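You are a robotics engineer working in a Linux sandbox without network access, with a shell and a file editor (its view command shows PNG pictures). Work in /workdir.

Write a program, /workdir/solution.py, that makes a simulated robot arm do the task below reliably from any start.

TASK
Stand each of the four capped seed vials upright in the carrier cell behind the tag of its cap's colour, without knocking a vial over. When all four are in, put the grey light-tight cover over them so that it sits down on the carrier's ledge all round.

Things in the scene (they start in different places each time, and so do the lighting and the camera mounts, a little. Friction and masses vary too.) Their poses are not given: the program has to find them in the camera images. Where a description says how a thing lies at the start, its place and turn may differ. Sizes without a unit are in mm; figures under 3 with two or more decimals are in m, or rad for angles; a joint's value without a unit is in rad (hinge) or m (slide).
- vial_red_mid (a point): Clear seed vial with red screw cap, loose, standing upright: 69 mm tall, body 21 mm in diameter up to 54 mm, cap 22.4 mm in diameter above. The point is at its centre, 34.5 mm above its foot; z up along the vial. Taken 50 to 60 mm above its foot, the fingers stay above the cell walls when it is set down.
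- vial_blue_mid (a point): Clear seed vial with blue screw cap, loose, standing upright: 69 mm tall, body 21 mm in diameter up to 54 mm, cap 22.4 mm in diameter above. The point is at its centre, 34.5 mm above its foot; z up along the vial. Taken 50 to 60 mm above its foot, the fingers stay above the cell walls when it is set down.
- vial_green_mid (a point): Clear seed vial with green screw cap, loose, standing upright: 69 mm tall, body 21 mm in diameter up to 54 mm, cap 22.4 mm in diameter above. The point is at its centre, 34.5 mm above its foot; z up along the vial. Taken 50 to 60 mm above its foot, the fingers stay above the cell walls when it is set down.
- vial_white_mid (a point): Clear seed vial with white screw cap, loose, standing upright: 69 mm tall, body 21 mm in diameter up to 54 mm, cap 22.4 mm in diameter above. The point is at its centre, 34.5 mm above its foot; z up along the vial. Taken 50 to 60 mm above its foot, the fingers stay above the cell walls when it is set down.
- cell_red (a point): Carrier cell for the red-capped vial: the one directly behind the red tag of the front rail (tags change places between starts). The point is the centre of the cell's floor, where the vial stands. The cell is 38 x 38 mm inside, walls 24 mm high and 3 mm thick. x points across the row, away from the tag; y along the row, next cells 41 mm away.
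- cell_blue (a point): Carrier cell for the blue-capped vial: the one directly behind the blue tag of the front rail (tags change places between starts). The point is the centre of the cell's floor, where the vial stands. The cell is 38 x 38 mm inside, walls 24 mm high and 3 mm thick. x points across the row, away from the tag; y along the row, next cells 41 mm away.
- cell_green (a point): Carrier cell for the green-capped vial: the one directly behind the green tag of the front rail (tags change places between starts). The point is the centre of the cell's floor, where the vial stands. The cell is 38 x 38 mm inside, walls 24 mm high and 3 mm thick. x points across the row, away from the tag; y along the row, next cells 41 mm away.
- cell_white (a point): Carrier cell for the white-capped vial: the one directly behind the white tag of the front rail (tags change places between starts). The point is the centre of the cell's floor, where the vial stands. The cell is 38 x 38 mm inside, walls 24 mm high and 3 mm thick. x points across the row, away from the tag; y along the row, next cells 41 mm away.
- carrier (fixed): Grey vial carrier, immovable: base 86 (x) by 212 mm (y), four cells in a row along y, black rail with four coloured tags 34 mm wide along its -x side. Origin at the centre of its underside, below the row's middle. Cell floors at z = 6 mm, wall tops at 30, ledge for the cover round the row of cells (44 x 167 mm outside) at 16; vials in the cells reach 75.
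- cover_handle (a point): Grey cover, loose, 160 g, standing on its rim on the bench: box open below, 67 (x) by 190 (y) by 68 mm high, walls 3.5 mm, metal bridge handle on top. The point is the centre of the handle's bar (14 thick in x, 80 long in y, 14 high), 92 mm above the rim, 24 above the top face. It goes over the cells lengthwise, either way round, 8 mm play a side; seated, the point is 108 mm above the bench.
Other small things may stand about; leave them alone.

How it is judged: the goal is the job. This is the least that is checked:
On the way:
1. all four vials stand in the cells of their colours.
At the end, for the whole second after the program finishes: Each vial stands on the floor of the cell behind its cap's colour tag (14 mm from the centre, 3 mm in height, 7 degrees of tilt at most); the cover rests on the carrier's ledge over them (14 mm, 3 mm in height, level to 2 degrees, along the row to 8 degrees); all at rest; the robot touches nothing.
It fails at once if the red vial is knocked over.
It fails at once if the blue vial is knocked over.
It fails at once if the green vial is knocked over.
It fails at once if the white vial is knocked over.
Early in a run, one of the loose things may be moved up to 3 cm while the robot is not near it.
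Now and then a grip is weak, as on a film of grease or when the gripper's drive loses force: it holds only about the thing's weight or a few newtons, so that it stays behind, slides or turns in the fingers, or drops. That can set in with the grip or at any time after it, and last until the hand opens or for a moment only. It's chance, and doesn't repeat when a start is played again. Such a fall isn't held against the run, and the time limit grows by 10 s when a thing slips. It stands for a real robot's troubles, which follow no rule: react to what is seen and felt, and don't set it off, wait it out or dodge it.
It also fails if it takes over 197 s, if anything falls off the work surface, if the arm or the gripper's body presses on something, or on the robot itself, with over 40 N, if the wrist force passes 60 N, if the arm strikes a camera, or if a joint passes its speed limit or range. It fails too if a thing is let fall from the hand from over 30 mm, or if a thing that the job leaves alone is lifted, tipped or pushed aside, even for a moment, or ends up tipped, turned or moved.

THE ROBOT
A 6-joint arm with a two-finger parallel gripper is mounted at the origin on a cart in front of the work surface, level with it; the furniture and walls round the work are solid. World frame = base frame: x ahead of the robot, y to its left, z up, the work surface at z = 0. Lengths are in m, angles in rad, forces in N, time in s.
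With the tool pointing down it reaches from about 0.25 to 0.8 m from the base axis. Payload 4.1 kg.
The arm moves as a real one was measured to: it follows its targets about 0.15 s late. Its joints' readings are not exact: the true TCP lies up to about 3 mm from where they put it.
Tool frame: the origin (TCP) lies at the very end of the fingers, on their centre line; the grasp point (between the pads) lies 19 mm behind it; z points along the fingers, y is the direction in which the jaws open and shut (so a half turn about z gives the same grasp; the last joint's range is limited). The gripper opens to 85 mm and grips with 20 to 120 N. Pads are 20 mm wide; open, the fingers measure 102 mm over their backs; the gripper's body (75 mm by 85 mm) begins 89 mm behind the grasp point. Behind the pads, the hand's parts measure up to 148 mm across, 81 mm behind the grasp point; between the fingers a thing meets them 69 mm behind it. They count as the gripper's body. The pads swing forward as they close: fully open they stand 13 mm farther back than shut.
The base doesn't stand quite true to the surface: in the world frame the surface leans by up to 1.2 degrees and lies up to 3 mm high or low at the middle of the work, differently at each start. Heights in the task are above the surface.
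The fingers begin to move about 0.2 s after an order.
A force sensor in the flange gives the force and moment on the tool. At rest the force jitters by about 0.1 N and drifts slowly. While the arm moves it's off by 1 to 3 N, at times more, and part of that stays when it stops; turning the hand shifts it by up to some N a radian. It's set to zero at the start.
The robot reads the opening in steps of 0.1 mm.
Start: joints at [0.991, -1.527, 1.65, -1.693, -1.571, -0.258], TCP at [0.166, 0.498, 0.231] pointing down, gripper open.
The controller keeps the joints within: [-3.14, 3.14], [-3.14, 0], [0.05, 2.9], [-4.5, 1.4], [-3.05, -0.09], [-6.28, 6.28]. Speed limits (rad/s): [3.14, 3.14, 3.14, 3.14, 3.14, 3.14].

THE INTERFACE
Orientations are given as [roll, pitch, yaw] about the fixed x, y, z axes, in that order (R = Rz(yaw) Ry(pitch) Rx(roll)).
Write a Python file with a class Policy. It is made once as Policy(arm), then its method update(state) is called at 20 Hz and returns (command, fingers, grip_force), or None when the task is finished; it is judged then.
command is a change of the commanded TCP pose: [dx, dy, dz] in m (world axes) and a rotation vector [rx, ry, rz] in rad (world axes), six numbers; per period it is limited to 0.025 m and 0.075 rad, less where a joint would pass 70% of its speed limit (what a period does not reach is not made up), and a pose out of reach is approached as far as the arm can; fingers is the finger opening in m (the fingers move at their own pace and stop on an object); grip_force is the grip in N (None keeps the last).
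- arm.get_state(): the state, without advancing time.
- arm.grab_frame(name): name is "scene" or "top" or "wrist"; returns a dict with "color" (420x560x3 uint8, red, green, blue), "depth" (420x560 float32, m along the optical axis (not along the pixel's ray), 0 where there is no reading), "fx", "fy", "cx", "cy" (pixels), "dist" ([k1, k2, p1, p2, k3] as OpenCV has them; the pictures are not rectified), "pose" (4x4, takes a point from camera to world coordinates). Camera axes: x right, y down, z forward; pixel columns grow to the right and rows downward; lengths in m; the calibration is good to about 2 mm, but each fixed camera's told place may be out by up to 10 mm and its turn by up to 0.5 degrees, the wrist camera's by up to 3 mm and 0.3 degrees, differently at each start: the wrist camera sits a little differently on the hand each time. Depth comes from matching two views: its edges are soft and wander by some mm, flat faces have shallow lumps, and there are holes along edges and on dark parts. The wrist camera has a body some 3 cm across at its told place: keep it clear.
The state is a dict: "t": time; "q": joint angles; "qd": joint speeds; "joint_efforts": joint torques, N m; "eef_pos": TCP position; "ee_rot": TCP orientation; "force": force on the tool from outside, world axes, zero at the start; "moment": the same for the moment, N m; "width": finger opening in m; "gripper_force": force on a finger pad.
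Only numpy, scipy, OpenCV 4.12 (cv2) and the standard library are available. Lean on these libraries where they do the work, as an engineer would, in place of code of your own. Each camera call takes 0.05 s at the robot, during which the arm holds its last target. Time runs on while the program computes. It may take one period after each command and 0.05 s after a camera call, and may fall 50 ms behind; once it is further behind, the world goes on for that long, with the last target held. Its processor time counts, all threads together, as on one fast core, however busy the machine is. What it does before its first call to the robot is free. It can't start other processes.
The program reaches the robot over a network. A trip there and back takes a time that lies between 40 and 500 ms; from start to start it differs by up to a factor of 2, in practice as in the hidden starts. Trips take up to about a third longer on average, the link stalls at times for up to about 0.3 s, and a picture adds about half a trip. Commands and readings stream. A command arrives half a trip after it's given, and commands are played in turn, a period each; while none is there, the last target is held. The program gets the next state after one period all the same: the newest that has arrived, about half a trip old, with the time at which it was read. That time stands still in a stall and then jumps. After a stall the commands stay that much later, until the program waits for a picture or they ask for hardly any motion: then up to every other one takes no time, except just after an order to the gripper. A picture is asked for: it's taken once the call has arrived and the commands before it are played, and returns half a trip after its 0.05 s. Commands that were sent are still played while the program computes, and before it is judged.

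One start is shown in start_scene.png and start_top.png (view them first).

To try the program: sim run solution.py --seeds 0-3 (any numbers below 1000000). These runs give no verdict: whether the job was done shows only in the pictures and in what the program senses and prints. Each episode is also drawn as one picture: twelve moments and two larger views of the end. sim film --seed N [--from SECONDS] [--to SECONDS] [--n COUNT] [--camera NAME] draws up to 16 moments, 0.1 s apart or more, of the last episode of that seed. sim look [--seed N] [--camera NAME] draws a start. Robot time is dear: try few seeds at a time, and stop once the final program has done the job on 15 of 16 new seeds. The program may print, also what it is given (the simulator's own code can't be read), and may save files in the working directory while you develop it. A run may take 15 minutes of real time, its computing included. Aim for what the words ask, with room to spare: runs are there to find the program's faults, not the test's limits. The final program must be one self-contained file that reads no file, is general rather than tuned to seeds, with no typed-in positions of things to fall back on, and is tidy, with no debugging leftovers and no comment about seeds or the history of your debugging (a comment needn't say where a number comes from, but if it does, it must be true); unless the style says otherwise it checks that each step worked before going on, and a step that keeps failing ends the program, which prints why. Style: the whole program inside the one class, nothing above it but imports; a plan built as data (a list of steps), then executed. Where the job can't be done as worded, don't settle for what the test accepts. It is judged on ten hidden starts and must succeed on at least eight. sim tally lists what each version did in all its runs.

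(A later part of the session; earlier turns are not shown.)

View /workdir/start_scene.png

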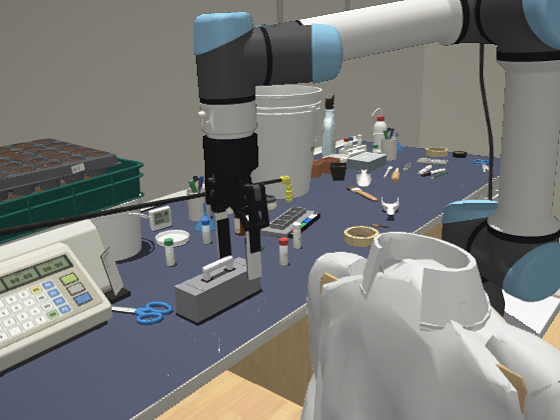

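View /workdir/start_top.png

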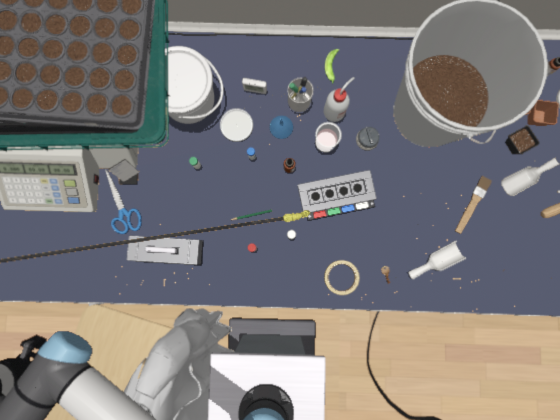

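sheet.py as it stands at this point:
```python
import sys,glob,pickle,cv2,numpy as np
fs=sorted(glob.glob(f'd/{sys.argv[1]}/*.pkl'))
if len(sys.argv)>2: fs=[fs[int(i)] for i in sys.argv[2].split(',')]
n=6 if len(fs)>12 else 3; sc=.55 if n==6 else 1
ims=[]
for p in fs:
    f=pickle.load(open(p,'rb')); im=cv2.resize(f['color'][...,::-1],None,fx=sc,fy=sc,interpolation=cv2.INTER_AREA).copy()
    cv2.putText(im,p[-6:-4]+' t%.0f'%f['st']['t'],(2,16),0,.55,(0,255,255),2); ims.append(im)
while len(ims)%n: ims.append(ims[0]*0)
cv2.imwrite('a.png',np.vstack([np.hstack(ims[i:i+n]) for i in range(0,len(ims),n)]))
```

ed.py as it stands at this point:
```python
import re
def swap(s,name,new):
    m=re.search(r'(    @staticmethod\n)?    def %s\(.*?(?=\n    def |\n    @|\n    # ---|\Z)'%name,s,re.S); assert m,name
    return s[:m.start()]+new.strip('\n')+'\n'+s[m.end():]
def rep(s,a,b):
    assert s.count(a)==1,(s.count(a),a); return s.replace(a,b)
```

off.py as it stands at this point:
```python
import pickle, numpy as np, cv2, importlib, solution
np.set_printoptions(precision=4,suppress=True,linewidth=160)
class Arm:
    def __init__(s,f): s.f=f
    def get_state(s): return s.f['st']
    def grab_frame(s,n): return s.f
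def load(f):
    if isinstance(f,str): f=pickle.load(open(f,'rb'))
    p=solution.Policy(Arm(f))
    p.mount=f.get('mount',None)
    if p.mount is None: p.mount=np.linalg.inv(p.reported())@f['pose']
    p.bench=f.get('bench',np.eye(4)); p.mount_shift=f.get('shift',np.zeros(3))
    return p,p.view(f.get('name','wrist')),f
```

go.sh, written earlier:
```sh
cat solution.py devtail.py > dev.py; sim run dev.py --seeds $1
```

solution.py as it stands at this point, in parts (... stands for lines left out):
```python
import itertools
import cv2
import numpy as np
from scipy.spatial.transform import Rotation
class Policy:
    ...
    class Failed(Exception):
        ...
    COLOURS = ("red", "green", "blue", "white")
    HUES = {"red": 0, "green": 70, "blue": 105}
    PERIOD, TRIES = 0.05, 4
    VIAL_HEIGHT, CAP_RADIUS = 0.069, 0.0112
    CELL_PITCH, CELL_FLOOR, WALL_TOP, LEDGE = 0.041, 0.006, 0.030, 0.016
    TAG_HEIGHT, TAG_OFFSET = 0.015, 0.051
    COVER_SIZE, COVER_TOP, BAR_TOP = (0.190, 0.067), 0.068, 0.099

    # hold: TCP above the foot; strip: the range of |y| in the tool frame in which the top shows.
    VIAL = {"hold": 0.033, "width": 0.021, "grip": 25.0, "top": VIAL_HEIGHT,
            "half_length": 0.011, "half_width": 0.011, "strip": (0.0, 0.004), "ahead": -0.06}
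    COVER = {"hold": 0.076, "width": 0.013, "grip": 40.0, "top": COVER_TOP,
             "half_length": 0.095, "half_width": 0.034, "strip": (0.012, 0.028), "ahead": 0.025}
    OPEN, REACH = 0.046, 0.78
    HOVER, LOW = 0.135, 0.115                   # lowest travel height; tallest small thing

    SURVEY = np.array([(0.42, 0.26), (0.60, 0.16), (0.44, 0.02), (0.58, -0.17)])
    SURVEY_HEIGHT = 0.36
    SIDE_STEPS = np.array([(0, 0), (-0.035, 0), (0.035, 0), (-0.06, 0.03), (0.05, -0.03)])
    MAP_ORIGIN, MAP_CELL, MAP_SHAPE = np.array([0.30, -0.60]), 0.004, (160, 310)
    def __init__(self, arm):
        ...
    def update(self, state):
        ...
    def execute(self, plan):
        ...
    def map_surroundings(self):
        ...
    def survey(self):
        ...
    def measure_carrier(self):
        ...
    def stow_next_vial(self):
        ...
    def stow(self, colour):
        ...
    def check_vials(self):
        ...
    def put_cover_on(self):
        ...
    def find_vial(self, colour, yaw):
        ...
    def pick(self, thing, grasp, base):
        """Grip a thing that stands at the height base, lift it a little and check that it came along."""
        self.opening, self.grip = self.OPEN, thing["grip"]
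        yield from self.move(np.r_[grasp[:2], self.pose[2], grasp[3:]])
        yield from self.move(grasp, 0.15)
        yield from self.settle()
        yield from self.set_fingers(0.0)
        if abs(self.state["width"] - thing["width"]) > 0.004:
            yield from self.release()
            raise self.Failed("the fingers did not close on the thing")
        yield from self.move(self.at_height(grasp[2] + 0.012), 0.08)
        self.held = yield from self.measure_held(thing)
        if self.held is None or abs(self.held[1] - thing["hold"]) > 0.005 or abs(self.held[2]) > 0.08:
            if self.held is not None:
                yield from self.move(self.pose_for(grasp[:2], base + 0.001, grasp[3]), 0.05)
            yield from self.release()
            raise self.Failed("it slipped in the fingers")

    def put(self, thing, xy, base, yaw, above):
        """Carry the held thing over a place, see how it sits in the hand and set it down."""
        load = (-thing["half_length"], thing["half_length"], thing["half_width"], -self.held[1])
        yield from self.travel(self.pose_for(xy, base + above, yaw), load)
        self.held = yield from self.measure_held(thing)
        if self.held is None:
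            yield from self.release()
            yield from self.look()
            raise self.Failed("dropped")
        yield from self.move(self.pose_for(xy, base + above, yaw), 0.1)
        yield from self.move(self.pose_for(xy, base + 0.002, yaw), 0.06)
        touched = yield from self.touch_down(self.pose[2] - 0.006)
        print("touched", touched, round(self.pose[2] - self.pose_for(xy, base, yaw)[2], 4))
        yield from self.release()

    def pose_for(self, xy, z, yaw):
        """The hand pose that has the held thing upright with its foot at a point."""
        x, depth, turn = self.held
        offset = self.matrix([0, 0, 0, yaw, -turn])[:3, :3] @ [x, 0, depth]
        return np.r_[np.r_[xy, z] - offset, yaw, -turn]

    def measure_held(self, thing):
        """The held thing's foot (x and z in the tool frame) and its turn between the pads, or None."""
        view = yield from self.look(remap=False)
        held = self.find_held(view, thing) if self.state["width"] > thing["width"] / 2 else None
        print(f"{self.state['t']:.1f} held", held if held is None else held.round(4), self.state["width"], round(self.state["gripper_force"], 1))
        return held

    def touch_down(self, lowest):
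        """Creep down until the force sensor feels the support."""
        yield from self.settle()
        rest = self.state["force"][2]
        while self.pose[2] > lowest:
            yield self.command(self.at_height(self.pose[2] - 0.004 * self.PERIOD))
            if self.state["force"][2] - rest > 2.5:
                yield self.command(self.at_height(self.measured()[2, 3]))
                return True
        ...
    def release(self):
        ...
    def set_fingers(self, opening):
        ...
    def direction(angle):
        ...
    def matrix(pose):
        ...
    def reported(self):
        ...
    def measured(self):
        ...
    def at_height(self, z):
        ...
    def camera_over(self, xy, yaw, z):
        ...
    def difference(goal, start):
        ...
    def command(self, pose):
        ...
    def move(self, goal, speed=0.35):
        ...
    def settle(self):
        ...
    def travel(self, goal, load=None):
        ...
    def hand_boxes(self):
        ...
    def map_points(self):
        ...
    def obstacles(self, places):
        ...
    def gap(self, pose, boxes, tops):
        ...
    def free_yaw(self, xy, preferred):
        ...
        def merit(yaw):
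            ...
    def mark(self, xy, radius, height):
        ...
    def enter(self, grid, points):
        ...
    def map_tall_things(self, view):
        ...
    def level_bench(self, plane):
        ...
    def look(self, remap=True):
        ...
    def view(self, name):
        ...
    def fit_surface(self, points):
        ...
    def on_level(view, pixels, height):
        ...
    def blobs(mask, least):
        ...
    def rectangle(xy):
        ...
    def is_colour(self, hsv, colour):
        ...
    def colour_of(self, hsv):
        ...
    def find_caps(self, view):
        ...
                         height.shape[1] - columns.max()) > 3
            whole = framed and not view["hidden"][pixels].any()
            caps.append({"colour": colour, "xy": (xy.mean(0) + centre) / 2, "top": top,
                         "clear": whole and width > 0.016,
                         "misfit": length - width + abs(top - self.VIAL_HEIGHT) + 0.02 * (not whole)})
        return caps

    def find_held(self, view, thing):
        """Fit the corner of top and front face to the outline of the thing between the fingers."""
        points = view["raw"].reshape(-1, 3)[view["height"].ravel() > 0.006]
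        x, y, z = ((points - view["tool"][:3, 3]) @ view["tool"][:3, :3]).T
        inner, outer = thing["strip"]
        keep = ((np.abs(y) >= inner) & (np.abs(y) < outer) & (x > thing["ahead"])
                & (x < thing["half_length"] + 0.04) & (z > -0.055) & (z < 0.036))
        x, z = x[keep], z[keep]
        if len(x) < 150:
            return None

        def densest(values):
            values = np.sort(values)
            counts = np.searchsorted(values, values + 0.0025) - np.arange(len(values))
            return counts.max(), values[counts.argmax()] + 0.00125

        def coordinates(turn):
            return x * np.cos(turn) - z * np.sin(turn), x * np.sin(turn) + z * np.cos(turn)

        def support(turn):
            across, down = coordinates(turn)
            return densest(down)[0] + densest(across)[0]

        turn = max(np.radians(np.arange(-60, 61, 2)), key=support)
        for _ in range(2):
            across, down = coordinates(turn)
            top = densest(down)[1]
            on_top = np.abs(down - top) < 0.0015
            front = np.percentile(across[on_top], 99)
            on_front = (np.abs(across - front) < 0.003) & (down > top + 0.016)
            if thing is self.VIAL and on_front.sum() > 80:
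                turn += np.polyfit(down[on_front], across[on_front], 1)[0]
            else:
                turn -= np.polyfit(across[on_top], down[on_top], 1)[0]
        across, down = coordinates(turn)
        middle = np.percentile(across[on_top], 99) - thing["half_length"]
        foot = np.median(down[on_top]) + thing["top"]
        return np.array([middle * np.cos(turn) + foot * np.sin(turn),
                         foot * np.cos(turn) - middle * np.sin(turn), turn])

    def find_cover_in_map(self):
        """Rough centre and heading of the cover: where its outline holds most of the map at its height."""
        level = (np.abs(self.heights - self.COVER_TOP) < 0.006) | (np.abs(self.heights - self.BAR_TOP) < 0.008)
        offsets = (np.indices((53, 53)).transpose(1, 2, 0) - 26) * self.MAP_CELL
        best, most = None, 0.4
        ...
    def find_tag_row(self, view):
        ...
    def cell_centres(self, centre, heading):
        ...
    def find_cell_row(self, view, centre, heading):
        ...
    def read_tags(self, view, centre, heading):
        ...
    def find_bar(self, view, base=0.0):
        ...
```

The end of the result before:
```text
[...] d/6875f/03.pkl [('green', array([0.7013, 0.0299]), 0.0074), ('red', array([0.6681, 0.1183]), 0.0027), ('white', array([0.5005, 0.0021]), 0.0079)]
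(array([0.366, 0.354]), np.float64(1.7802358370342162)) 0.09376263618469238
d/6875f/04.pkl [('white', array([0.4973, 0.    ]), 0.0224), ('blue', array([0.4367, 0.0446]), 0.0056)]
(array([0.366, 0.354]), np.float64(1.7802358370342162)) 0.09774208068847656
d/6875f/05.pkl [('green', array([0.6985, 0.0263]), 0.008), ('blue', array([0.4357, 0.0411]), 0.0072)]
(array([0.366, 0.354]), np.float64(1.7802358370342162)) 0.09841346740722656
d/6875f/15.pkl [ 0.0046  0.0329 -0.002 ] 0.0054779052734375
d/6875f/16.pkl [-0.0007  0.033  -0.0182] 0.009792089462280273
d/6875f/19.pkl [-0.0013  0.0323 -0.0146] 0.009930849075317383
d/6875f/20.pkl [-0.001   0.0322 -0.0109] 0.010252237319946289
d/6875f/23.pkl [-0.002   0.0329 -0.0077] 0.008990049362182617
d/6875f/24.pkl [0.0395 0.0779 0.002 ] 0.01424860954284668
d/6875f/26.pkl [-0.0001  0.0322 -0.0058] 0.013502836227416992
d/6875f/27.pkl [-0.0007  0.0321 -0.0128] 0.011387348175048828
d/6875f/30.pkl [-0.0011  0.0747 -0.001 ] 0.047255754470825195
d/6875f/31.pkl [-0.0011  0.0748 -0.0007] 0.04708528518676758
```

```bash
cd /workdir; python3 sheet.py 6875f 15,16,22,23,24,25; awk '/# frame 23/{p=1} /# frame 25/{p=0} p' d/6875f/log.txt | awk 'NR%4==0{print $1,$5,$9,$10,$11,$13,$14,$15,$17,$19,$21}' | head -30
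```

View /workdir/a.png

```text
59.28 0.0616 0.4369 0.0445 0.0480 1.5 6.5 -0.8 0.0207 26.6 0.000
59.50 0.1023 0.4368 0.0445 0.0482 1.1 6.1 -1.2 0.0207 26.6 0.000
59.68 0.1333 0.4367 0.0445 0.0582 0.8 7.2 -1.6 0.0207 26.6 0.000
59.87 0.1350 0.4372 0.0444 0.0898 1.8 6.8 -1.1 0.0207 26.6 0.000
60.08 0.1350 0.4374 0.0444 0.1264 0.3 6.8 0.3 0.0207 26.6 0.000
60.30 0.1350 0.4422 0.0364 0.1345 0.9 7.0 0.2 0.0207 26.6 0.000
60.49 0.1350 0.4605 0.0079 0.1351 0.9 5.1 -0.6 0.0207 26.6 0.000
60.68 0.1350 0.4894 -0.0372 0.1353 -0.1 6.8 1.0 0.0207 26.6 0.000
60.89 0.1350 0.5266 -0.0958 0.1354 0.6 4.5 0.1 0.0207 26.6 0.000
61.08 0.1350 0.5604 -0.1494 0.1354 1.0 4.6 0.6 0.0207 26.6 0.000
61.27 0.1240 0.5883 -0.1942 0.1352 2.7 2.3 0.5 0.0207 26.6 0.000
61.50 0.0950 0.6066 -0.2238 0.1348 2.0 1.3 -0.0 0.0207 26.6 0.000
61.69 0.0840 0.6096 -0.2283 0.1260 1.6 1.7 0.5 0.0207 26.6 0.000
61.89 0.0840 0.6098 -0.2286 0.1003 1.9 3.0 0.8 0.0207 26.6 0.000
62.10 0.0840 0.6096 -0.2285 0.0854 1.7 2.4 0.1 0.0207 26.6 0.000
62.67 0.0822 0.6097 -0.2286 0.0840 2.1 2.5 0.3 0.0207 26.6 0.000
62.86 0.0707 0.6097 -0.2286 0.0840 1.7 2.7 0.5 0.0207 26.6 0.000
63.06 0.0553 0.6098 -0.2286 0.0820 1.5 2.3 0.6 0.0207 26.6 0.000
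63.27 0.0438 0.6098 -0.2286 0.0710 2.1 2.1 0.3 0.0207 26.6 0.000
63.47 0.0420 0.6098 -0.2286 0.0562 1.2 2.2 -0.7 0.0207 26.6 0.000
63.64 0.0420 0.6097 -0.2286 0.0461 1.8 2.3 0.4 0.0207 26.6 0.000
63.87 0.0416 0.6097 -0.2286 0.0422 2.0 2.5 0.2 0.0207 26.6 0.000
64.06 0.0408 0.6097 -0.2286 0.0420 1.8 2.6 0.4 0.0207 26.6 0.000
64.25 0.0400 0.6097 -0.2286 0.0417 2.1 2.6 0.2 0.0207 26.6 0.000
64.47 0.0392 0.6097 -0.2286 0.0409 1.9 2.2 0.7 0.0207 26.6 0.000
64.65 0.0384 0.6097 -0.2286 0.0401 2.1 2.5 0.4 0.0207 26.6 0.000
64.87 0.0376 0.6097 -0.2286 0.0393 1.9 2.5 0.7 0.0207 26.6 0.000
65.06 0.0388 0.6099 -0.2287 0.0388 1.3 2.8 5.0 0.0207 27.0 0.046
65.26 0.0388 0.6102 -0.2289 0.0386 1.0 3.2 11.3 0.0207 27.5 0.046
65.46 0.0388 0.6099 -0.2287 0.0388 2.1 2.7 1.8 0.0207 26.8 0.046
```

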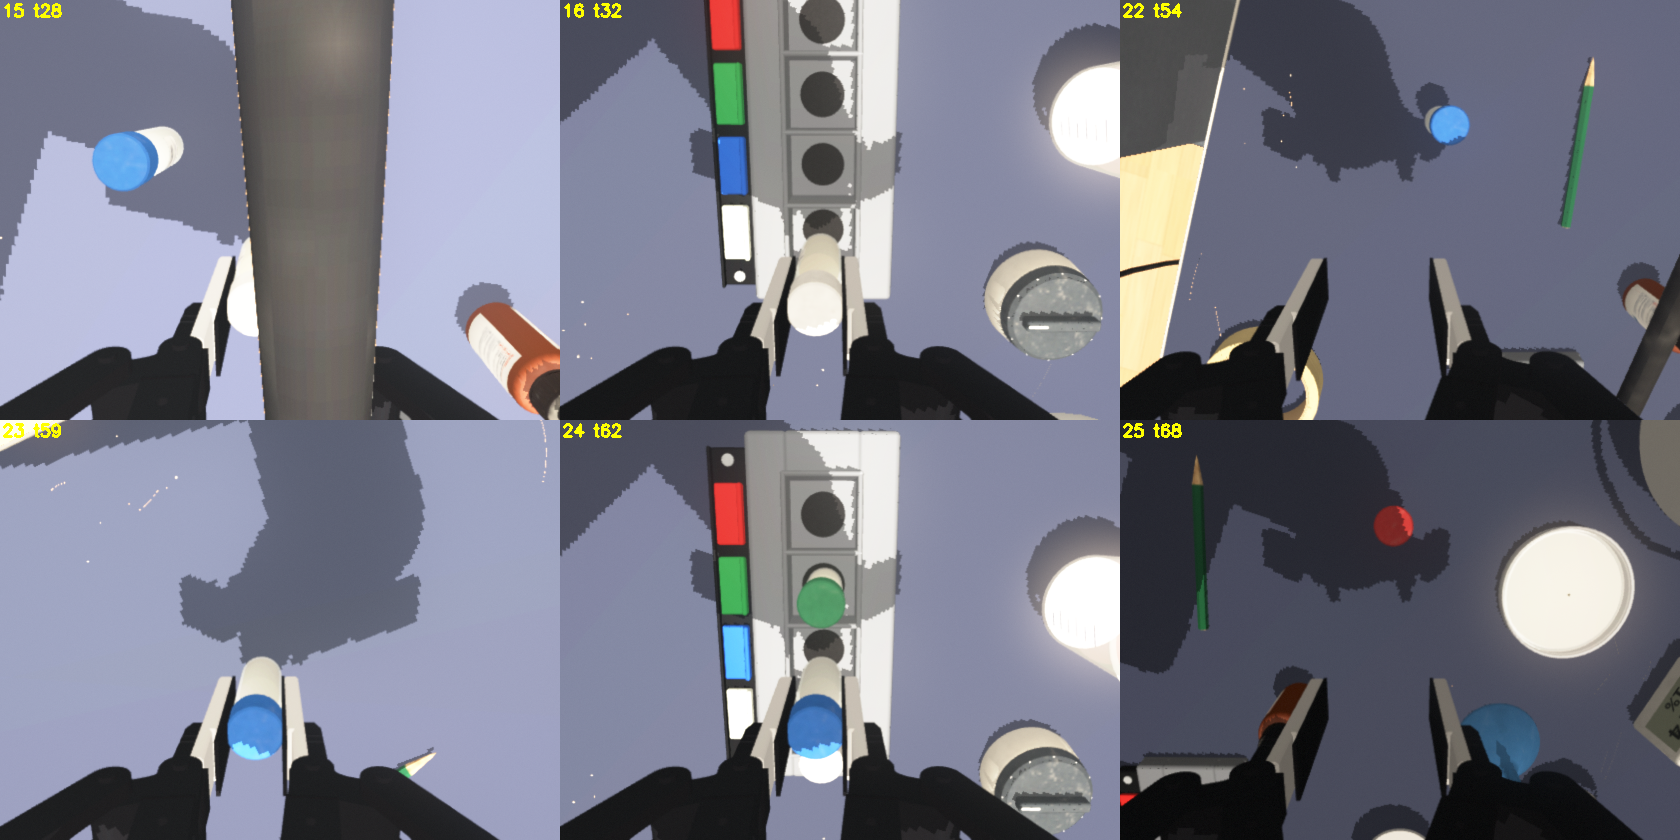

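```bash
cd /workdir; cat > e2.py <<'E'
from ed import *
s=open('solution.py').read()
s=swap(s,'find_held','''
    def find_held(self, view, thing):
        """Fit the corner of top and front face to the outline of the thing between the fingers."""
        points = view["raw"][::2].reshape(-1, 3)[view["height"][::2].ravel() > 0.006]
        x, y, z = ((points - view["tool"][:3, 3]) @ view["tool"][:3, :3]).T
        inner, outer = thing["strip"]
        keep = (np.abs(y) >= inner) & (np.abs(y) < outer) & (x > thing["ahead"]) & (np.abs(z + 0.008) < 0.048)
        x, z = x[keep], z[keep]

        def outline(turn):
            """The points across and down the thing, as far as they can be part of it at this turn."""
            across, down = x * np.cos(turn) - z * np.sin(turn), x * np.sin(turn) + z * np.cos(turn)
            near = np.abs(across - 0.015 * np.sin(turn)) < thing["half_length"] + thing["play"]
            return across[near], down[near]

        def densest(values):
            values = np.sort(values)
            counts = np.searchsorted(values, values + 0.0025) - np.arange(len(values))
            return (counts.max(), values[counts.argmax()] + 0.00125) if len(values) else (0, 0)

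        turn = max(np.radians(np.arange(-60, 61, 2)),
                   key=lambda turn: sum(densest(values)[0] for values in outline(turn)))
        for _ in range(3):
            across, down = outline(turn)
            count, top = densest(down)
            if count < thing["least"]:
                return None
            on_top = np.abs(down - top) < 0.0015
            front = np.percentile(across[on_top], 99)
            on_front = (np.abs(across - front) < 0.003) & (down > top + 0.016)
            middle, foot = front - thing["half_length"], np.median(down[on_top]) + thing["top"]
            held = np.array([middle * np.cos(turn) + foot * np.sin(turn),
                             foot * np.cos(turn) - middle * np.sin(turn), turn])
            if thing is self.VIAL and on_front.sum() > 60:
                turn += np.polyfit(down[on_front], across[on_front], 1)[0]
            else:
                turn -= np.polyfit(across[on_top], down[on_top], 1)[0]
        self.count = count
        return held
''')
s=rep(s,'"ahead": -0.06}','"ahead": -0.06, "play": 0.015, "least": 200}')
s=rep(s,'"ahead": 0.025}','"ahead": 0.025, "play": 0.04, "least": 1000}')
s=swap(s,'measure_held','''
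    def measure_held(self, thing):
        """The held thing's foot (x and z in the tool frame) and its turn between the pads, or None."""
        view = yield from self.look(remap=False)
        if self.state["width"] < thing["width"] / 2:
            print(f"{self.state['t']:.1f} GONE")
            return None
        held = self.find_held(view, thing)
        print(f"{self.state['t']:.1f} held", held if held is None else held.round(4), self.state["width"], round(self.state["gripper_force"], 1))
        return self.held if held is None else held
''')
s=rep(s,'''        self.held = yield from self.measure_held(thing)
        if self.held is None or''','''        self.held = np.array([0, thing["hold"], 0])
        self.held = yield from self.measure_held(thing)
        if self.held is None or''')
s=s.replace('        self.count = count\n','        self.count = count\n')
open('solution.py','w').write(s)
E
python3 e2.py; python3 -c "
from off import *
import glob,time
for d in ('8abe6','6875f'):
  for n in sorted(glob.glob(f'd/{d}/*.pkl'))[2:]:
    p,v,f=load(n); w=f['st']['width'];p.count=0
    if w<.03: t=time.time();print(n,p.find_held(v,p.VIAL if w>.016 else p.COVER),p.count,round(time.time()-t,3))
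"; time bash go.sh 2-9
```

```text
d/8abe6/15.pkl [ 0.001   0.0319 -0.0029] 480 0.009
d/8abe6/16.pkl [-0.0001  0.0319 -0.0199] 470 0.006
d/8abe6/18.pkl [ 0.0008  0.0319 -0.0005] 476 0.006
d/8abe6/19.pkl [0.0011 0.0319 0.0002] 483 0.007
d/8abe6/21.pkl [-0.0019  0.0319 -0.0238] 471 0.006
d/8abe6/22.pkl [-0.0012  0.0319 -0.014 ] 459 0.007
d/8abe6/25.pkl [-0.0004  0.0322 -0.0128] 478 0.006
d/8abe6/26.pkl [0.0007 0.0322 0.0081] 463 0.008
d/8abe6/29.pkl [-0.0014  0.0754 -0.0023] 5273 0.025
d/8abe6/30.pkl [-0.0013  0.0755 -0.0015] 5263 0.023
d/6875f/15.pkl None 0 0.003
d/6875f/16.pkl [-0.0008  0.0331 -0.0207] 464 0.006
d/6875f/19.pkl [-0.0015  0.0323 -0.0181] 482 0.006
d/6875f/20.pkl [-0.0012  0.0322 -0.0127] 468 0.006
d/6875f/23.pkl [-0.0023  0.0329 -0.0121] 473 0.006
d/6875f/24.pkl [-0.0023  0.0329 -0.0153] 481 0.007
d/6875f/26.pkl [-0.0005  0.0322 -0.0114] 482 0.006
d/6875f/27.pkl [-0.0005  0.0321 -0.012 ] 495 0.007
d/6875f/30.pkl [-0.0012  0.0747 -0.0012] 5267 0.024
d/6875f/31.pkl [-0.0012  0.0747 -0.0013] 5215 0.024
seed 2: ran (103.92 s, 0.07 s of it while the program computed)
  peaks (forces smoothed over 0.04 s; joint_speed as a share of its limit): {'wrist_N': 14.67, 'joint_speed': 0.56}
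  printed:
    ID b5177
    20.3 held [0.001  0.0444 0.0097] 0.022139000000000002 1.9
    22.4 s: stow_next_vial, try 1: it slipped in the fingers
    27.6 held [-0.001   0.0325 -0.0128] 0.020698 26.7
    30.9 held [-0.0013  0.0326 -0.0158] 0.020698 26.7
    touched True -0.0009
    [('green', array([0.0021, 0.0019]), np.float32(0.0755), True)]
    42.6 held [ 0.0001  0.0324 -0.0101] 0.020698 26.4
    46.1 held [-0.0024  0.0323 -0.0429] 0.020698 26.4
    touched True -0.0007
    [('blue', array([0.0019, 0.0039]), np.float32(0.0756), True)]
    57.9 held [-0.0009  0.0323 -0.0165] 0.020698 26.7
    61.4 held [-0.0005  0.0323 -0.0073] 0.020698 26.7
    touched True -0.0004
    [('white', array([0.0009, 0.0017]), np.float32(0.0755), True)]
    72.8 held [-0.001   0.0313 -0.0186] 0.020829000000000004 26.9
    76.4 held [-0.0017  0.0313 -0.0259] 0.020829000000000004 26.9
    touched True -0.0005
    [('red', array([0.0023, 0.0026]), np.float32(0.0756), True)]
    {'colour': 'white', 'xy': array([ 0.53814402, -0.1874791 ]), 'top': np.float32(0.075568564), 'clear': True, 'misfit': np.float32(0.008612956)} [-0.00052895  0.00037344]
    {'colour': 'red', 'xy': array([ 0.52867666, -0.22608494]), 'top': np.float32(0.07569707), 'clear': True, 'misfit': np.float32(0.0067406204)} [0.00131137 0.00117745]
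    {'colour': 'blue', 'xy': array([ 0.51670476, -0.26288183]), 'top': np.float32(0.07565059), 'clear': True, 'misfit': np.float32(0.006703745)} [0.00064714 0.00379041]
    {'colour': 'green', 'xy': array([ 0.5059614 , -0.30427263]), 'top': np.float32(0.07551329), 'clear': True, 'misfit': np.float32(0.009598592)} [0.00121146 0.00180946]
    90.8 held [-0.0013  0.0729  0.0042] 0.011790000000000002 41.1
    95.5 held [-0.0012  0.073   0.0056] 0.011790000000000002 41.1
    touched True -0.0006
    (array([ 0.52250836, -0.24542046]), np.float64(1.2841045020654824)) [ 0.52171145 -0.24696731] 1.2913775934920733
    Done after 102.1 s.
    shift [ 0.0018 -0.0009  0.    ] frames 31
seed 3: ran (113.48 s, 0.07 s of it while the program computed)
  peaks (forces smoothed over 0.04 s; joint_speed as a share of its limit): {'wrist_N': 16.64, 'joint_speed': 0.48}
  printed:
    ID 41b74
    21.1 held [-0.0009  0.0312 -0.0056] 0.020698 26.6
    23.9 held [-0.0009  0.0312 -0.0028] 0.020698 26.6
    touched True 0.0017
    [('blue', array([0.0001, 0.0013]), np.float32(0.0757), True)]
    35.6 held None 0.020698 26.7
    39.4 GONE
    41.9 s: stow_next_vial, try 1: dropped
    48.6 held [0.0001 0.0314 0.0108] 0.020698 26.5
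    52.4 held [-0.0007  0.0313  0.    ] 0.020698 26.4
    touched True 0.0018
    [('green', array([0.0006, 0.0013]), np.float32(0.0757), True)]
    64.5 held [0.     0.0312 0.0082] 0.020698 26.4
    68.4 held [-0.0016  0.0313 -0.0155] 0.020698 26.4
    touched True 0.0018
    [('white', array([0.0003, 0.0026]), np.float32(0.0757), True)]
    80.7 held [-0.001   0.0305 -0.005 ] 0.020698 26.7
    85.4 held [-0.      0.0306  0.006 ] 0.020698 26.7
    touched True 0.0016
    [('red', array([0.    , 0.0007]), np.float32(0.0758), True)]
    {'colour': 'blue', 'xy': array([ 0.53959902, -0.26804016]), 'top': np.float32(0.075614296), 'clear': True, 'misfit': np.float32(0.0072543826)} [-0.00066991  0.0004783 ]
    {'colour': 'white', 'xy': array([ 0.54261846, -0.30836394]), 'top': np.float32(0.07592556), 'clear': True, 'misfit': np.float32(0.008324795)} [-0.00040519  0.00106188]
    {'colour': 'red', 'xy': array([ 0.54585343, -0.35046487]), 'top': np.float32(0.07570742), 'clear': True, 'misfit': np.float32(0.008943476)} [ 7.50545461e-05 -1.31700918e-04]
    {'colour': 'green', 'xy': array([ 0.5487597 , -0.39023012]), 'top': np.float32(0.07571466), 'clear': True, 'misfit': np.float32(0.010916626)} [0.0002266 0.0010104]
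    100.6 held [-0.0011  0.0738 -0.0021] 0.011659000000000001 40.9
    105.1 held [-0.0011  0.0739 -0.0013] 0.011659000000000001 40.8
    touched True 0.0015
    (array([ 0.54501013, -0.32807492]), np.float64(1.6368810711677257)) [ 0.54440101 -0.32987949] 1.6380354536431476
    Done after 111.6 s.
    shift [-0.0001  0.0006  0.    ] frames 33
seed 4: ran (96.09 s, 0.08 s of it while the program computed)
  peaks (forces smoothed over 0.04 s; joint_speed as a share of its limit): {'wrist_N': 17.71, 'joint_speed': 0.54}
  printed:
    ID caccf
    20.4 held [-0.001   0.0329 -0.011 ] 0.020829000000000004 26.5
    23.5 held [-0.0018  0.0329 -0.0212] 0.020829000000000004 26.5
    touched True 0.0001
    [('red', array([0.0015, 0.0023]), np.float32(0.0755), True)]
    35.2 held [-0.0008  0.0324 -0.0069] 0.020829000000000004 27.0
    38.6 held [-0.0021  0.0325 -0.0206] 0.020829000000000004 27.0
    touched True -0.0002
    [('green', array([0.0007, 0.0027]), np.float32(0.0756), True)]
    50.2 held [-0.001   0.0322 -0.0156] 0.020829000000000004 26.8
    53.9 held [-0.0006  0.0322 -0.0085] 0.020829000000000004 26.8
    touched True -0.0002
    [('white', array([0.0009, 0.0016]), np.float32(0.0754), True)]
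    66.4 held [-0.0004  0.0317 -0.0078] 0.020829000000000004 26.8
    70.1 held [-0.0013  0.0315 -0.0267] 0.020829000000000004 26.8
    touched True 0.0003
    [('blue', array([0.0011, 0.0024]), np.float32(0.0755), True)]
    {'colour': 'blue', 'xy': array([ 0.61697823, -0.19342947]), 'top': np.float32(0.075528264), 'clear': True, 'misfit': np.float32(0.0069410657)} [-0.00023123  0.00081424]
    {'colour': 'red', 'xy': array([ 0.60631999, -0.23231884]), 'top': np.float32(0.07546813), 'clear': True, 'misfit': np.float32(0.008418793)} [0.00055162 0.00129621]
    {'colour': 'green', 'xy': array([ 0.59429772, -0.27057752]), 'top': np.float32(0.07554214), 'clear': True, 'misfit': np.float32(0.009486969)} [-2.95725326e-05  2.40886022e-03]
    {'colour': 'white', 'xy': array([ 0.58343002, -0.3117506 ]), 'top': np.float32(0.07528182), 'clear': True, 'misfit': np.float32(0.00841414)} [0.00054382 0.0006071 ]
    83.9 held [-0.0022  0.0754 -0.0018] 0.011659000000000001 41.1
    87.7 held [-0.0022  0.0755 -0.001 ] 0.011659000000000001 41.1
    touched True 0.0
    (array([ 0.60161194, -0.25155316]), np.float64(1.2983299733341327)) [ 0.60004783 -0.25330071] 1.2879907904228476
    Done after 94.2 s.
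    shift [-0.0007  0.0005  0.    ] frames 29
seed 5: ran (103.31 s, 0.07 s of it while the program computed)
  peaks (forces smoothed over 0.04 s; joint_speed as a share of its limit): {'wrist_N': 19.17, 'joint_speed': 0.41}
  printed:
    ID 1982b
    19.1 held [-0.0023  0.034  -0.0364] 0.022139000000000002 2.4
    21.9 held [-0.0041  0.0342 -0.0652] 0.022139000000000002 2.4
    touched False -0.0042
    [('blue', array([0.0005, 0.0034]), np.float32(0.0751), True)]
    33.8 held [-0.0007  0.0468 -0.0109] 0.02227 0.5
    35.8 s: stow_next_vial, try 1: it slipped in the fingers
    41.9 held [-0.0001  0.035  -0.0106] 0.020698 26.4
    44.9 held [-0.0011  0.0351 -0.0283] 0.020698 26.4
    touched True -0.0022
    [('white', array([0.0001, 0.0034]), np.float32(0.075), True)]
    56.6 held [-0.001   0.0339 -0.0223] 0.020698 26.6
    59.6 held [-0.002   0.0339 -0.0358] 0.020698 26.6
    touched True -0.0019
    [('green', array([0.0004, 0.004 ]), np.float32(0.0751), True)]
    71.1 held [-0.0009  0.0334 -0.0238] 0.020698 26.7
    75.8 held [-0.0013  0.0333 -0.0268] 0.020698 26.7
    touched True -0.0023
    [('red', array([0.0008, 0.0033]), np.float32(0.075), True)]
    {'colour': 'green', 'xy': array([ 0.63289037, -0.13745433]), 'top': np.float32(0.07521906), 'clear': True, 'misfit': np.float32(0.007087147)} [0.00022843 0.00190964]
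    {'colour': 'blue', 'xy': array([ 0.62711045, -0.17816341]), 'top': np.float32(0.07533753), 'clear': True, 'misfit': np.float32(0.007137032)} [0.00031654 0.00177847]
    {'colour': 'white', 'xy': array([ 0.62159272, -0.21847056]), 'top': np.float32(0.075195506), 'clear': True, 'misfit': np.float32(0.0067937328)} [0.00066684 0.00204922]
    {'colour': 'red', 'xy': array([ 0.61610285, -0.25730664]), 'top': np.float32(0.0750623), 'clear': True, 'misfit': np.float32(0.008803363)} [0.00104499 0.00379104]
    90.6 held [-0.0014  0.0763  0.0029] 0.011528000000000002 41.2
    94.5 held [-0.0014  0.0763  0.0023] 0.011528000000000002 41.1
    touched False -0.004
    (array([ 0.62388574, -0.20014877]), np.float64(1.4124918702331632)) [ 0.6238599  -0.20023083] 1.427180613729901
    Done after 101.5 s.
    shift [-0.0026 -0.0009  0.    ] frames 32
seed 6: ran (99.59 s, 0.09 s of it while the program computed)
  peaks (forces smoothed over 0.04 s; joint_speed as a share of its limit): {'wrist_N': 15.1, 'joint_speed': 0.4}
  printed:
    ID 5e7d5
    21.1 held [0.001  0.0343 0.0089] 0.020567000000000002 26.4
    23.9 held [ 0.0003  0.0341 -0.0011] 0.020567000000000002 26.4
    touched True -0.0013
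    [('red', array([0.001 , 0.0015]), np.float32(0.0751), True)]
    35.9 held [0.0026 0.0343 0.0362] 0.020567000000000002 26.3
    39.4 held [0.002  0.0344 0.0187] 0.020567000000000002 26.3
    touched True -0.0014
    [('blue', array([0.001 , 0.0001]), np.float32(0.0752), True)]
    52.1 held [-0.      0.0335 -0.0034] 0.020567000000000002 26.6
    55.7 held [0.0013 0.0333 0.0137] 0.020567000000000002 26.6
    touched True -0.0011
    [('white', array([ 0.0008, -0.0003]), np.float32(0.0752), True)]
    67.8 held [0.0005 0.0331 0.0023] 0.021746 7.9
    72.1 held [0.0018 0.0331 0.0188] 0.021746 7.9
    touched False -0.0042
    [('green', array([0.0008, 0.0001]), np.float32(0.0751), True)]
    {'colour': 'white', 'xy': array([ 0.55244058, -0.19891673]), 'top': np.float32(0.07521136), 'clear': True, 'misfit': np.float32(0.0068839705)} [-0.0003395  -0.00218422]
    {'colour': 'red', 'xy': array([ 0.54925261, -0.23754654]), 'top': np.float32(0.07535656), 'clear': True, 'misfit': np.float32(0.0072140177)} [-3.35752382e-04  6.15495175e-05]
    {'colour': 'green', 'xy': array([ 0.5464485, -0.2788769]), 'top': np.float32(0.0751281), 'clear': True, 'misfit': np.float32(0.008888764)} [ 5.18514035e-05 -3.93230343e-04]
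    {'colour': 'blue', 'xy': array([ 0.54376448, -0.31990785]), 'top': np.float32(0.07520795), 'clear': True, 'misfit': np.float32(0.010609722)} [ 0.00055954 -0.0005486 ]
    86.7 held [-0.0026  0.0759 -0.0084] 0.011266000000000002 41.7
    90.6 held [-0.0022  0.0765 -0.0003] 0.011266000000000002 41.7
    touched True -0.0011
    (array([ 0.54764471, -0.25491095]), np.float64(1.48621748455382)) [ 0.54799251 -0.25804588] 1.4928708450964578
    Done after 97.7 s.
    shift [ 0.0001 -0.0005  0.    ] frames 29
seed 7: ran (100.47 s, 0.09 s of it while the program computed)
  peaks (forces smoothed over 0.04 s; joint_speed as a share of its limit): {'wrist_N': 13.22, 'joint_speed': 0.49}
  printed:
    ID 577e6
    20.5 held [0.0004 0.0319 0.0102] 0.020698 26.7
    23.5 held [0.0004 0.0318 0.0135] 0.022008000000000003 4.3
    touched False -0.0042
    [('white', array([0.0012, 0.0004]), np.float32(0.0756), True)]
    36.0 held [0.0011 0.0327 0.0111] 0.020698 26.5
    39.7 held [0.0011 0.0327 0.014 ] 0.020698 26.5
    touched True -0.0002
    [('blue', array([0.0014, 0.0001]), np.float32(0.0755), True)]
    51.7 held [-0.0005  0.031  -0.0077] 0.020698 26.8
    55.9 held [-0.0016  0.0311 -0.0214] 0.020698 26.8
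    touched True -0.0004
    [('green', array([0.002 , 0.0019]), np.float32(0.0756), True)]
    68.5 held [0.0012 0.0307 0.0156] 0.020698 26.7
    72.3 held [0.001  0.0307 0.0142] 0.020698 26.7
    touched True 0.0001
    [('red', array([ 0.0011, -0.0003]), np.float32(0.0755), True)]
    {'colour': 'red', 'xy': array([ 0.61390769, -0.21527873]), 'top': np.float32(0.07552567), 'clear': True, 'misfit': np.float32(0.007171457)} [ 8.32609768e-06 -1.38129451e-03]
    {'colour': 'white', 'xy': array([ 0.60548367, -0.2547422 ]), 'top': np.float32(0.0758368), 'clear': True, 'misfit': np.float32(0.008821895)} [-0.00102791 -0.00051587]
    {'colour': 'blue', 'xy': array([ 0.59872323, -0.29534579]), 'top': np.float32(0.07569108), 'clear': True, 'misfit': np.float32(0.0075008366)} [-0.00040055 -0.00079055]
    {'colour': 'green', 'xy': array([ 0.59344127, -0.33177005]), 'top': np.float32(0.07549398), 'clear': True, 'misfit': np.float32(0.010953102)} [0.00170527 0.0031141 ]
    87.9 held [-0.0012  0.0747 -0.0007] 0.011528000000000002 41.3
    92.0 held [-0.0012  0.0748  0.0004] 0.011528000000000002 41.3
    touched True -0.0001
    (array([ 0.60303149, -0.27299136]), np.float64(1.39859800072137)) [ 0.60281768 -0.27439079] 1.3896167351795747
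    Done after 98.6 s.
    shift [0.0004 0.0009 0.    ] frames 30
seed 8: ran (101.17 s, 0.07 s of it while the program computed)
  peaks (forces smoothed over 0.04 s; joint_speed as a share of its limit): {'wrist_N': 14.73, 'joint_speed': 0.47}
  printed:
    ID bfbfe
    19.2 held [0.0002 0.032  0.0065] 0.022008000000000003 4.1
    22.0 held [0.0013 0.032  0.023 ] 0.022008000000000003 4.2
    touched False -0.0042
    [('red', array([-0.0001, -0.0003]), np.float32(0.0756), True)]
    33.9 held [-0.0002  0.0317 -0.0014] 0.020698 26.6
    37.2 held [0.0001 0.0317 0.0122] 0.020698 26.6
    touched True 0.0006
    [('blue', array([0.0003, 0.001 ]), np.float32(0.0757), True)]
    51.8 s: stow_next_vial, try 1: cannot see the green vial standing
    57.0 held [0.0003 0.0308 0.0098] 0.020698 26.6
    60.6 held [-0.0003  0.0309 -0.0021] 0.020698 26.6
    touched True -0.0002
    [('green', array([0.0001, 0.0019]), np.float32(0.0756), True)]
    71.9 held [-0.0011  0.0302 -0.0141] 0.020829000000000004 26.9
    76.0 held [-0.0007  0.0302 -0.009 ] 0.020829000000000004 26.9
    touched True 0.0004
    [('white', array([0.0004, 0.0018]), np.float32(0.0757), True)]
    {'colour': 'blue', 'xy': array([ 0.59785089, -0.10960344]), 'top': np.float32(0.07570723), 'clear': True, 'misfit': np.float32(0.008783469)} [-0.0007187  -0.00087692]
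    {'colour': 'white', 'xy': array([ 0.60718305, -0.14787973]), 'top': np.float32(0.0758011), 'clear': True, 'misfit': np.float32(0.008506534)} [0.00014949 0.00096363]
    {'colour': 'red', 'xy': array([ 0.61525227, -0.18946179]), 'top': np.float32(0.07570273), 'clear': True, 'misfit': np.float32(0.010888789)} [-0.00024527 -0.00050158]
    {'colour': 'green', 'xy': array([ 0.62396551, -0.22772454]), 'top': np.float32(0.07569566), 'clear': True, 'misfit': np.float32(0.009638056)} [4.00053065e-06 1.35251439e-03]
    89.2 held [-0.0007  0.0735  0.0048] 0.011659000000000001 41.1
    93.3 held [-0.0001  0.0735  0.0042] 0.011659000000000001 41.0
    touched True 0.0002
    (array([ 0.61050244, -0.16743364]), np.float64(1.7624360893038094)) [ 0.61126555 -0.16890179] 1.7787298933455655
    Done after 99.4 s.
    shift [0.0006 0.0005 0.    ] frames 34
seed 9: stopped at 61.69 s: the arm or the gripper's body pressed on something with over 40 N (gripper body on crate_c2) (61.69 s, 0.09 s of it while the program computed)
  peaks (forces smoothed over 0.04 s; joint_speed as a share of its limit): {'wrist_N': 42.87, 'joint_speed': 0.38}
  printed:
    ID f1476
    19.1 held [-0.0008  0.0353 -0.0041] 0.020567000000000002 26.6
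    21.9 held [0.0003 0.0353 0.0055] 0.020567000000000002 26.6
    touched True -0.0026
    [('white', array([0.0006, 0.0012]), np.float32(0.075), True)]
    33.1 held [-0.0011  0.0347 -0.0124] 0.020567000000000002 26.7
    36.6 held [-0.0012  0.0347 -0.0114] 0.020567000000000002 26.7
    touched False -0.0042
    [('red', array([0.0005, 0.0026]), np.float32(0.0751), True)]
    48.3 held [-0.0004  0.034  -0.0033] 0.020567000000000002 26.7
    51.7 held [0.0007 0.0341 0.0205] 0.020567000000000002 26.7
    touched False -0.0042
    [('green', array([0.0012, 0.001 ]), np.float32(0.0751), True)]
seed 2 drawn, picture: /workdir/pics/film_17_2.png
seed 3 drawn, picture: /workdir/pics/film_17_3.png
seed 4 drawn, picture: /workdir/pics/film_17_4.png
seed 5 drawn, picture: /workdir/pics/film_17_5.png
seed 6 drawn, picture: /workdir/pics/film_17_6.png
seed 7 drawn, picture: /workdir/pics/film_17_7.png
seed 8 drawn, picture: /workdir/pics/film_17_8.png
seed 9 drawn, picture: /workdir/pics/film_17_9.png
8 run

real	4m34.993s
user	0m0.034s
sys	0m0.004s
```

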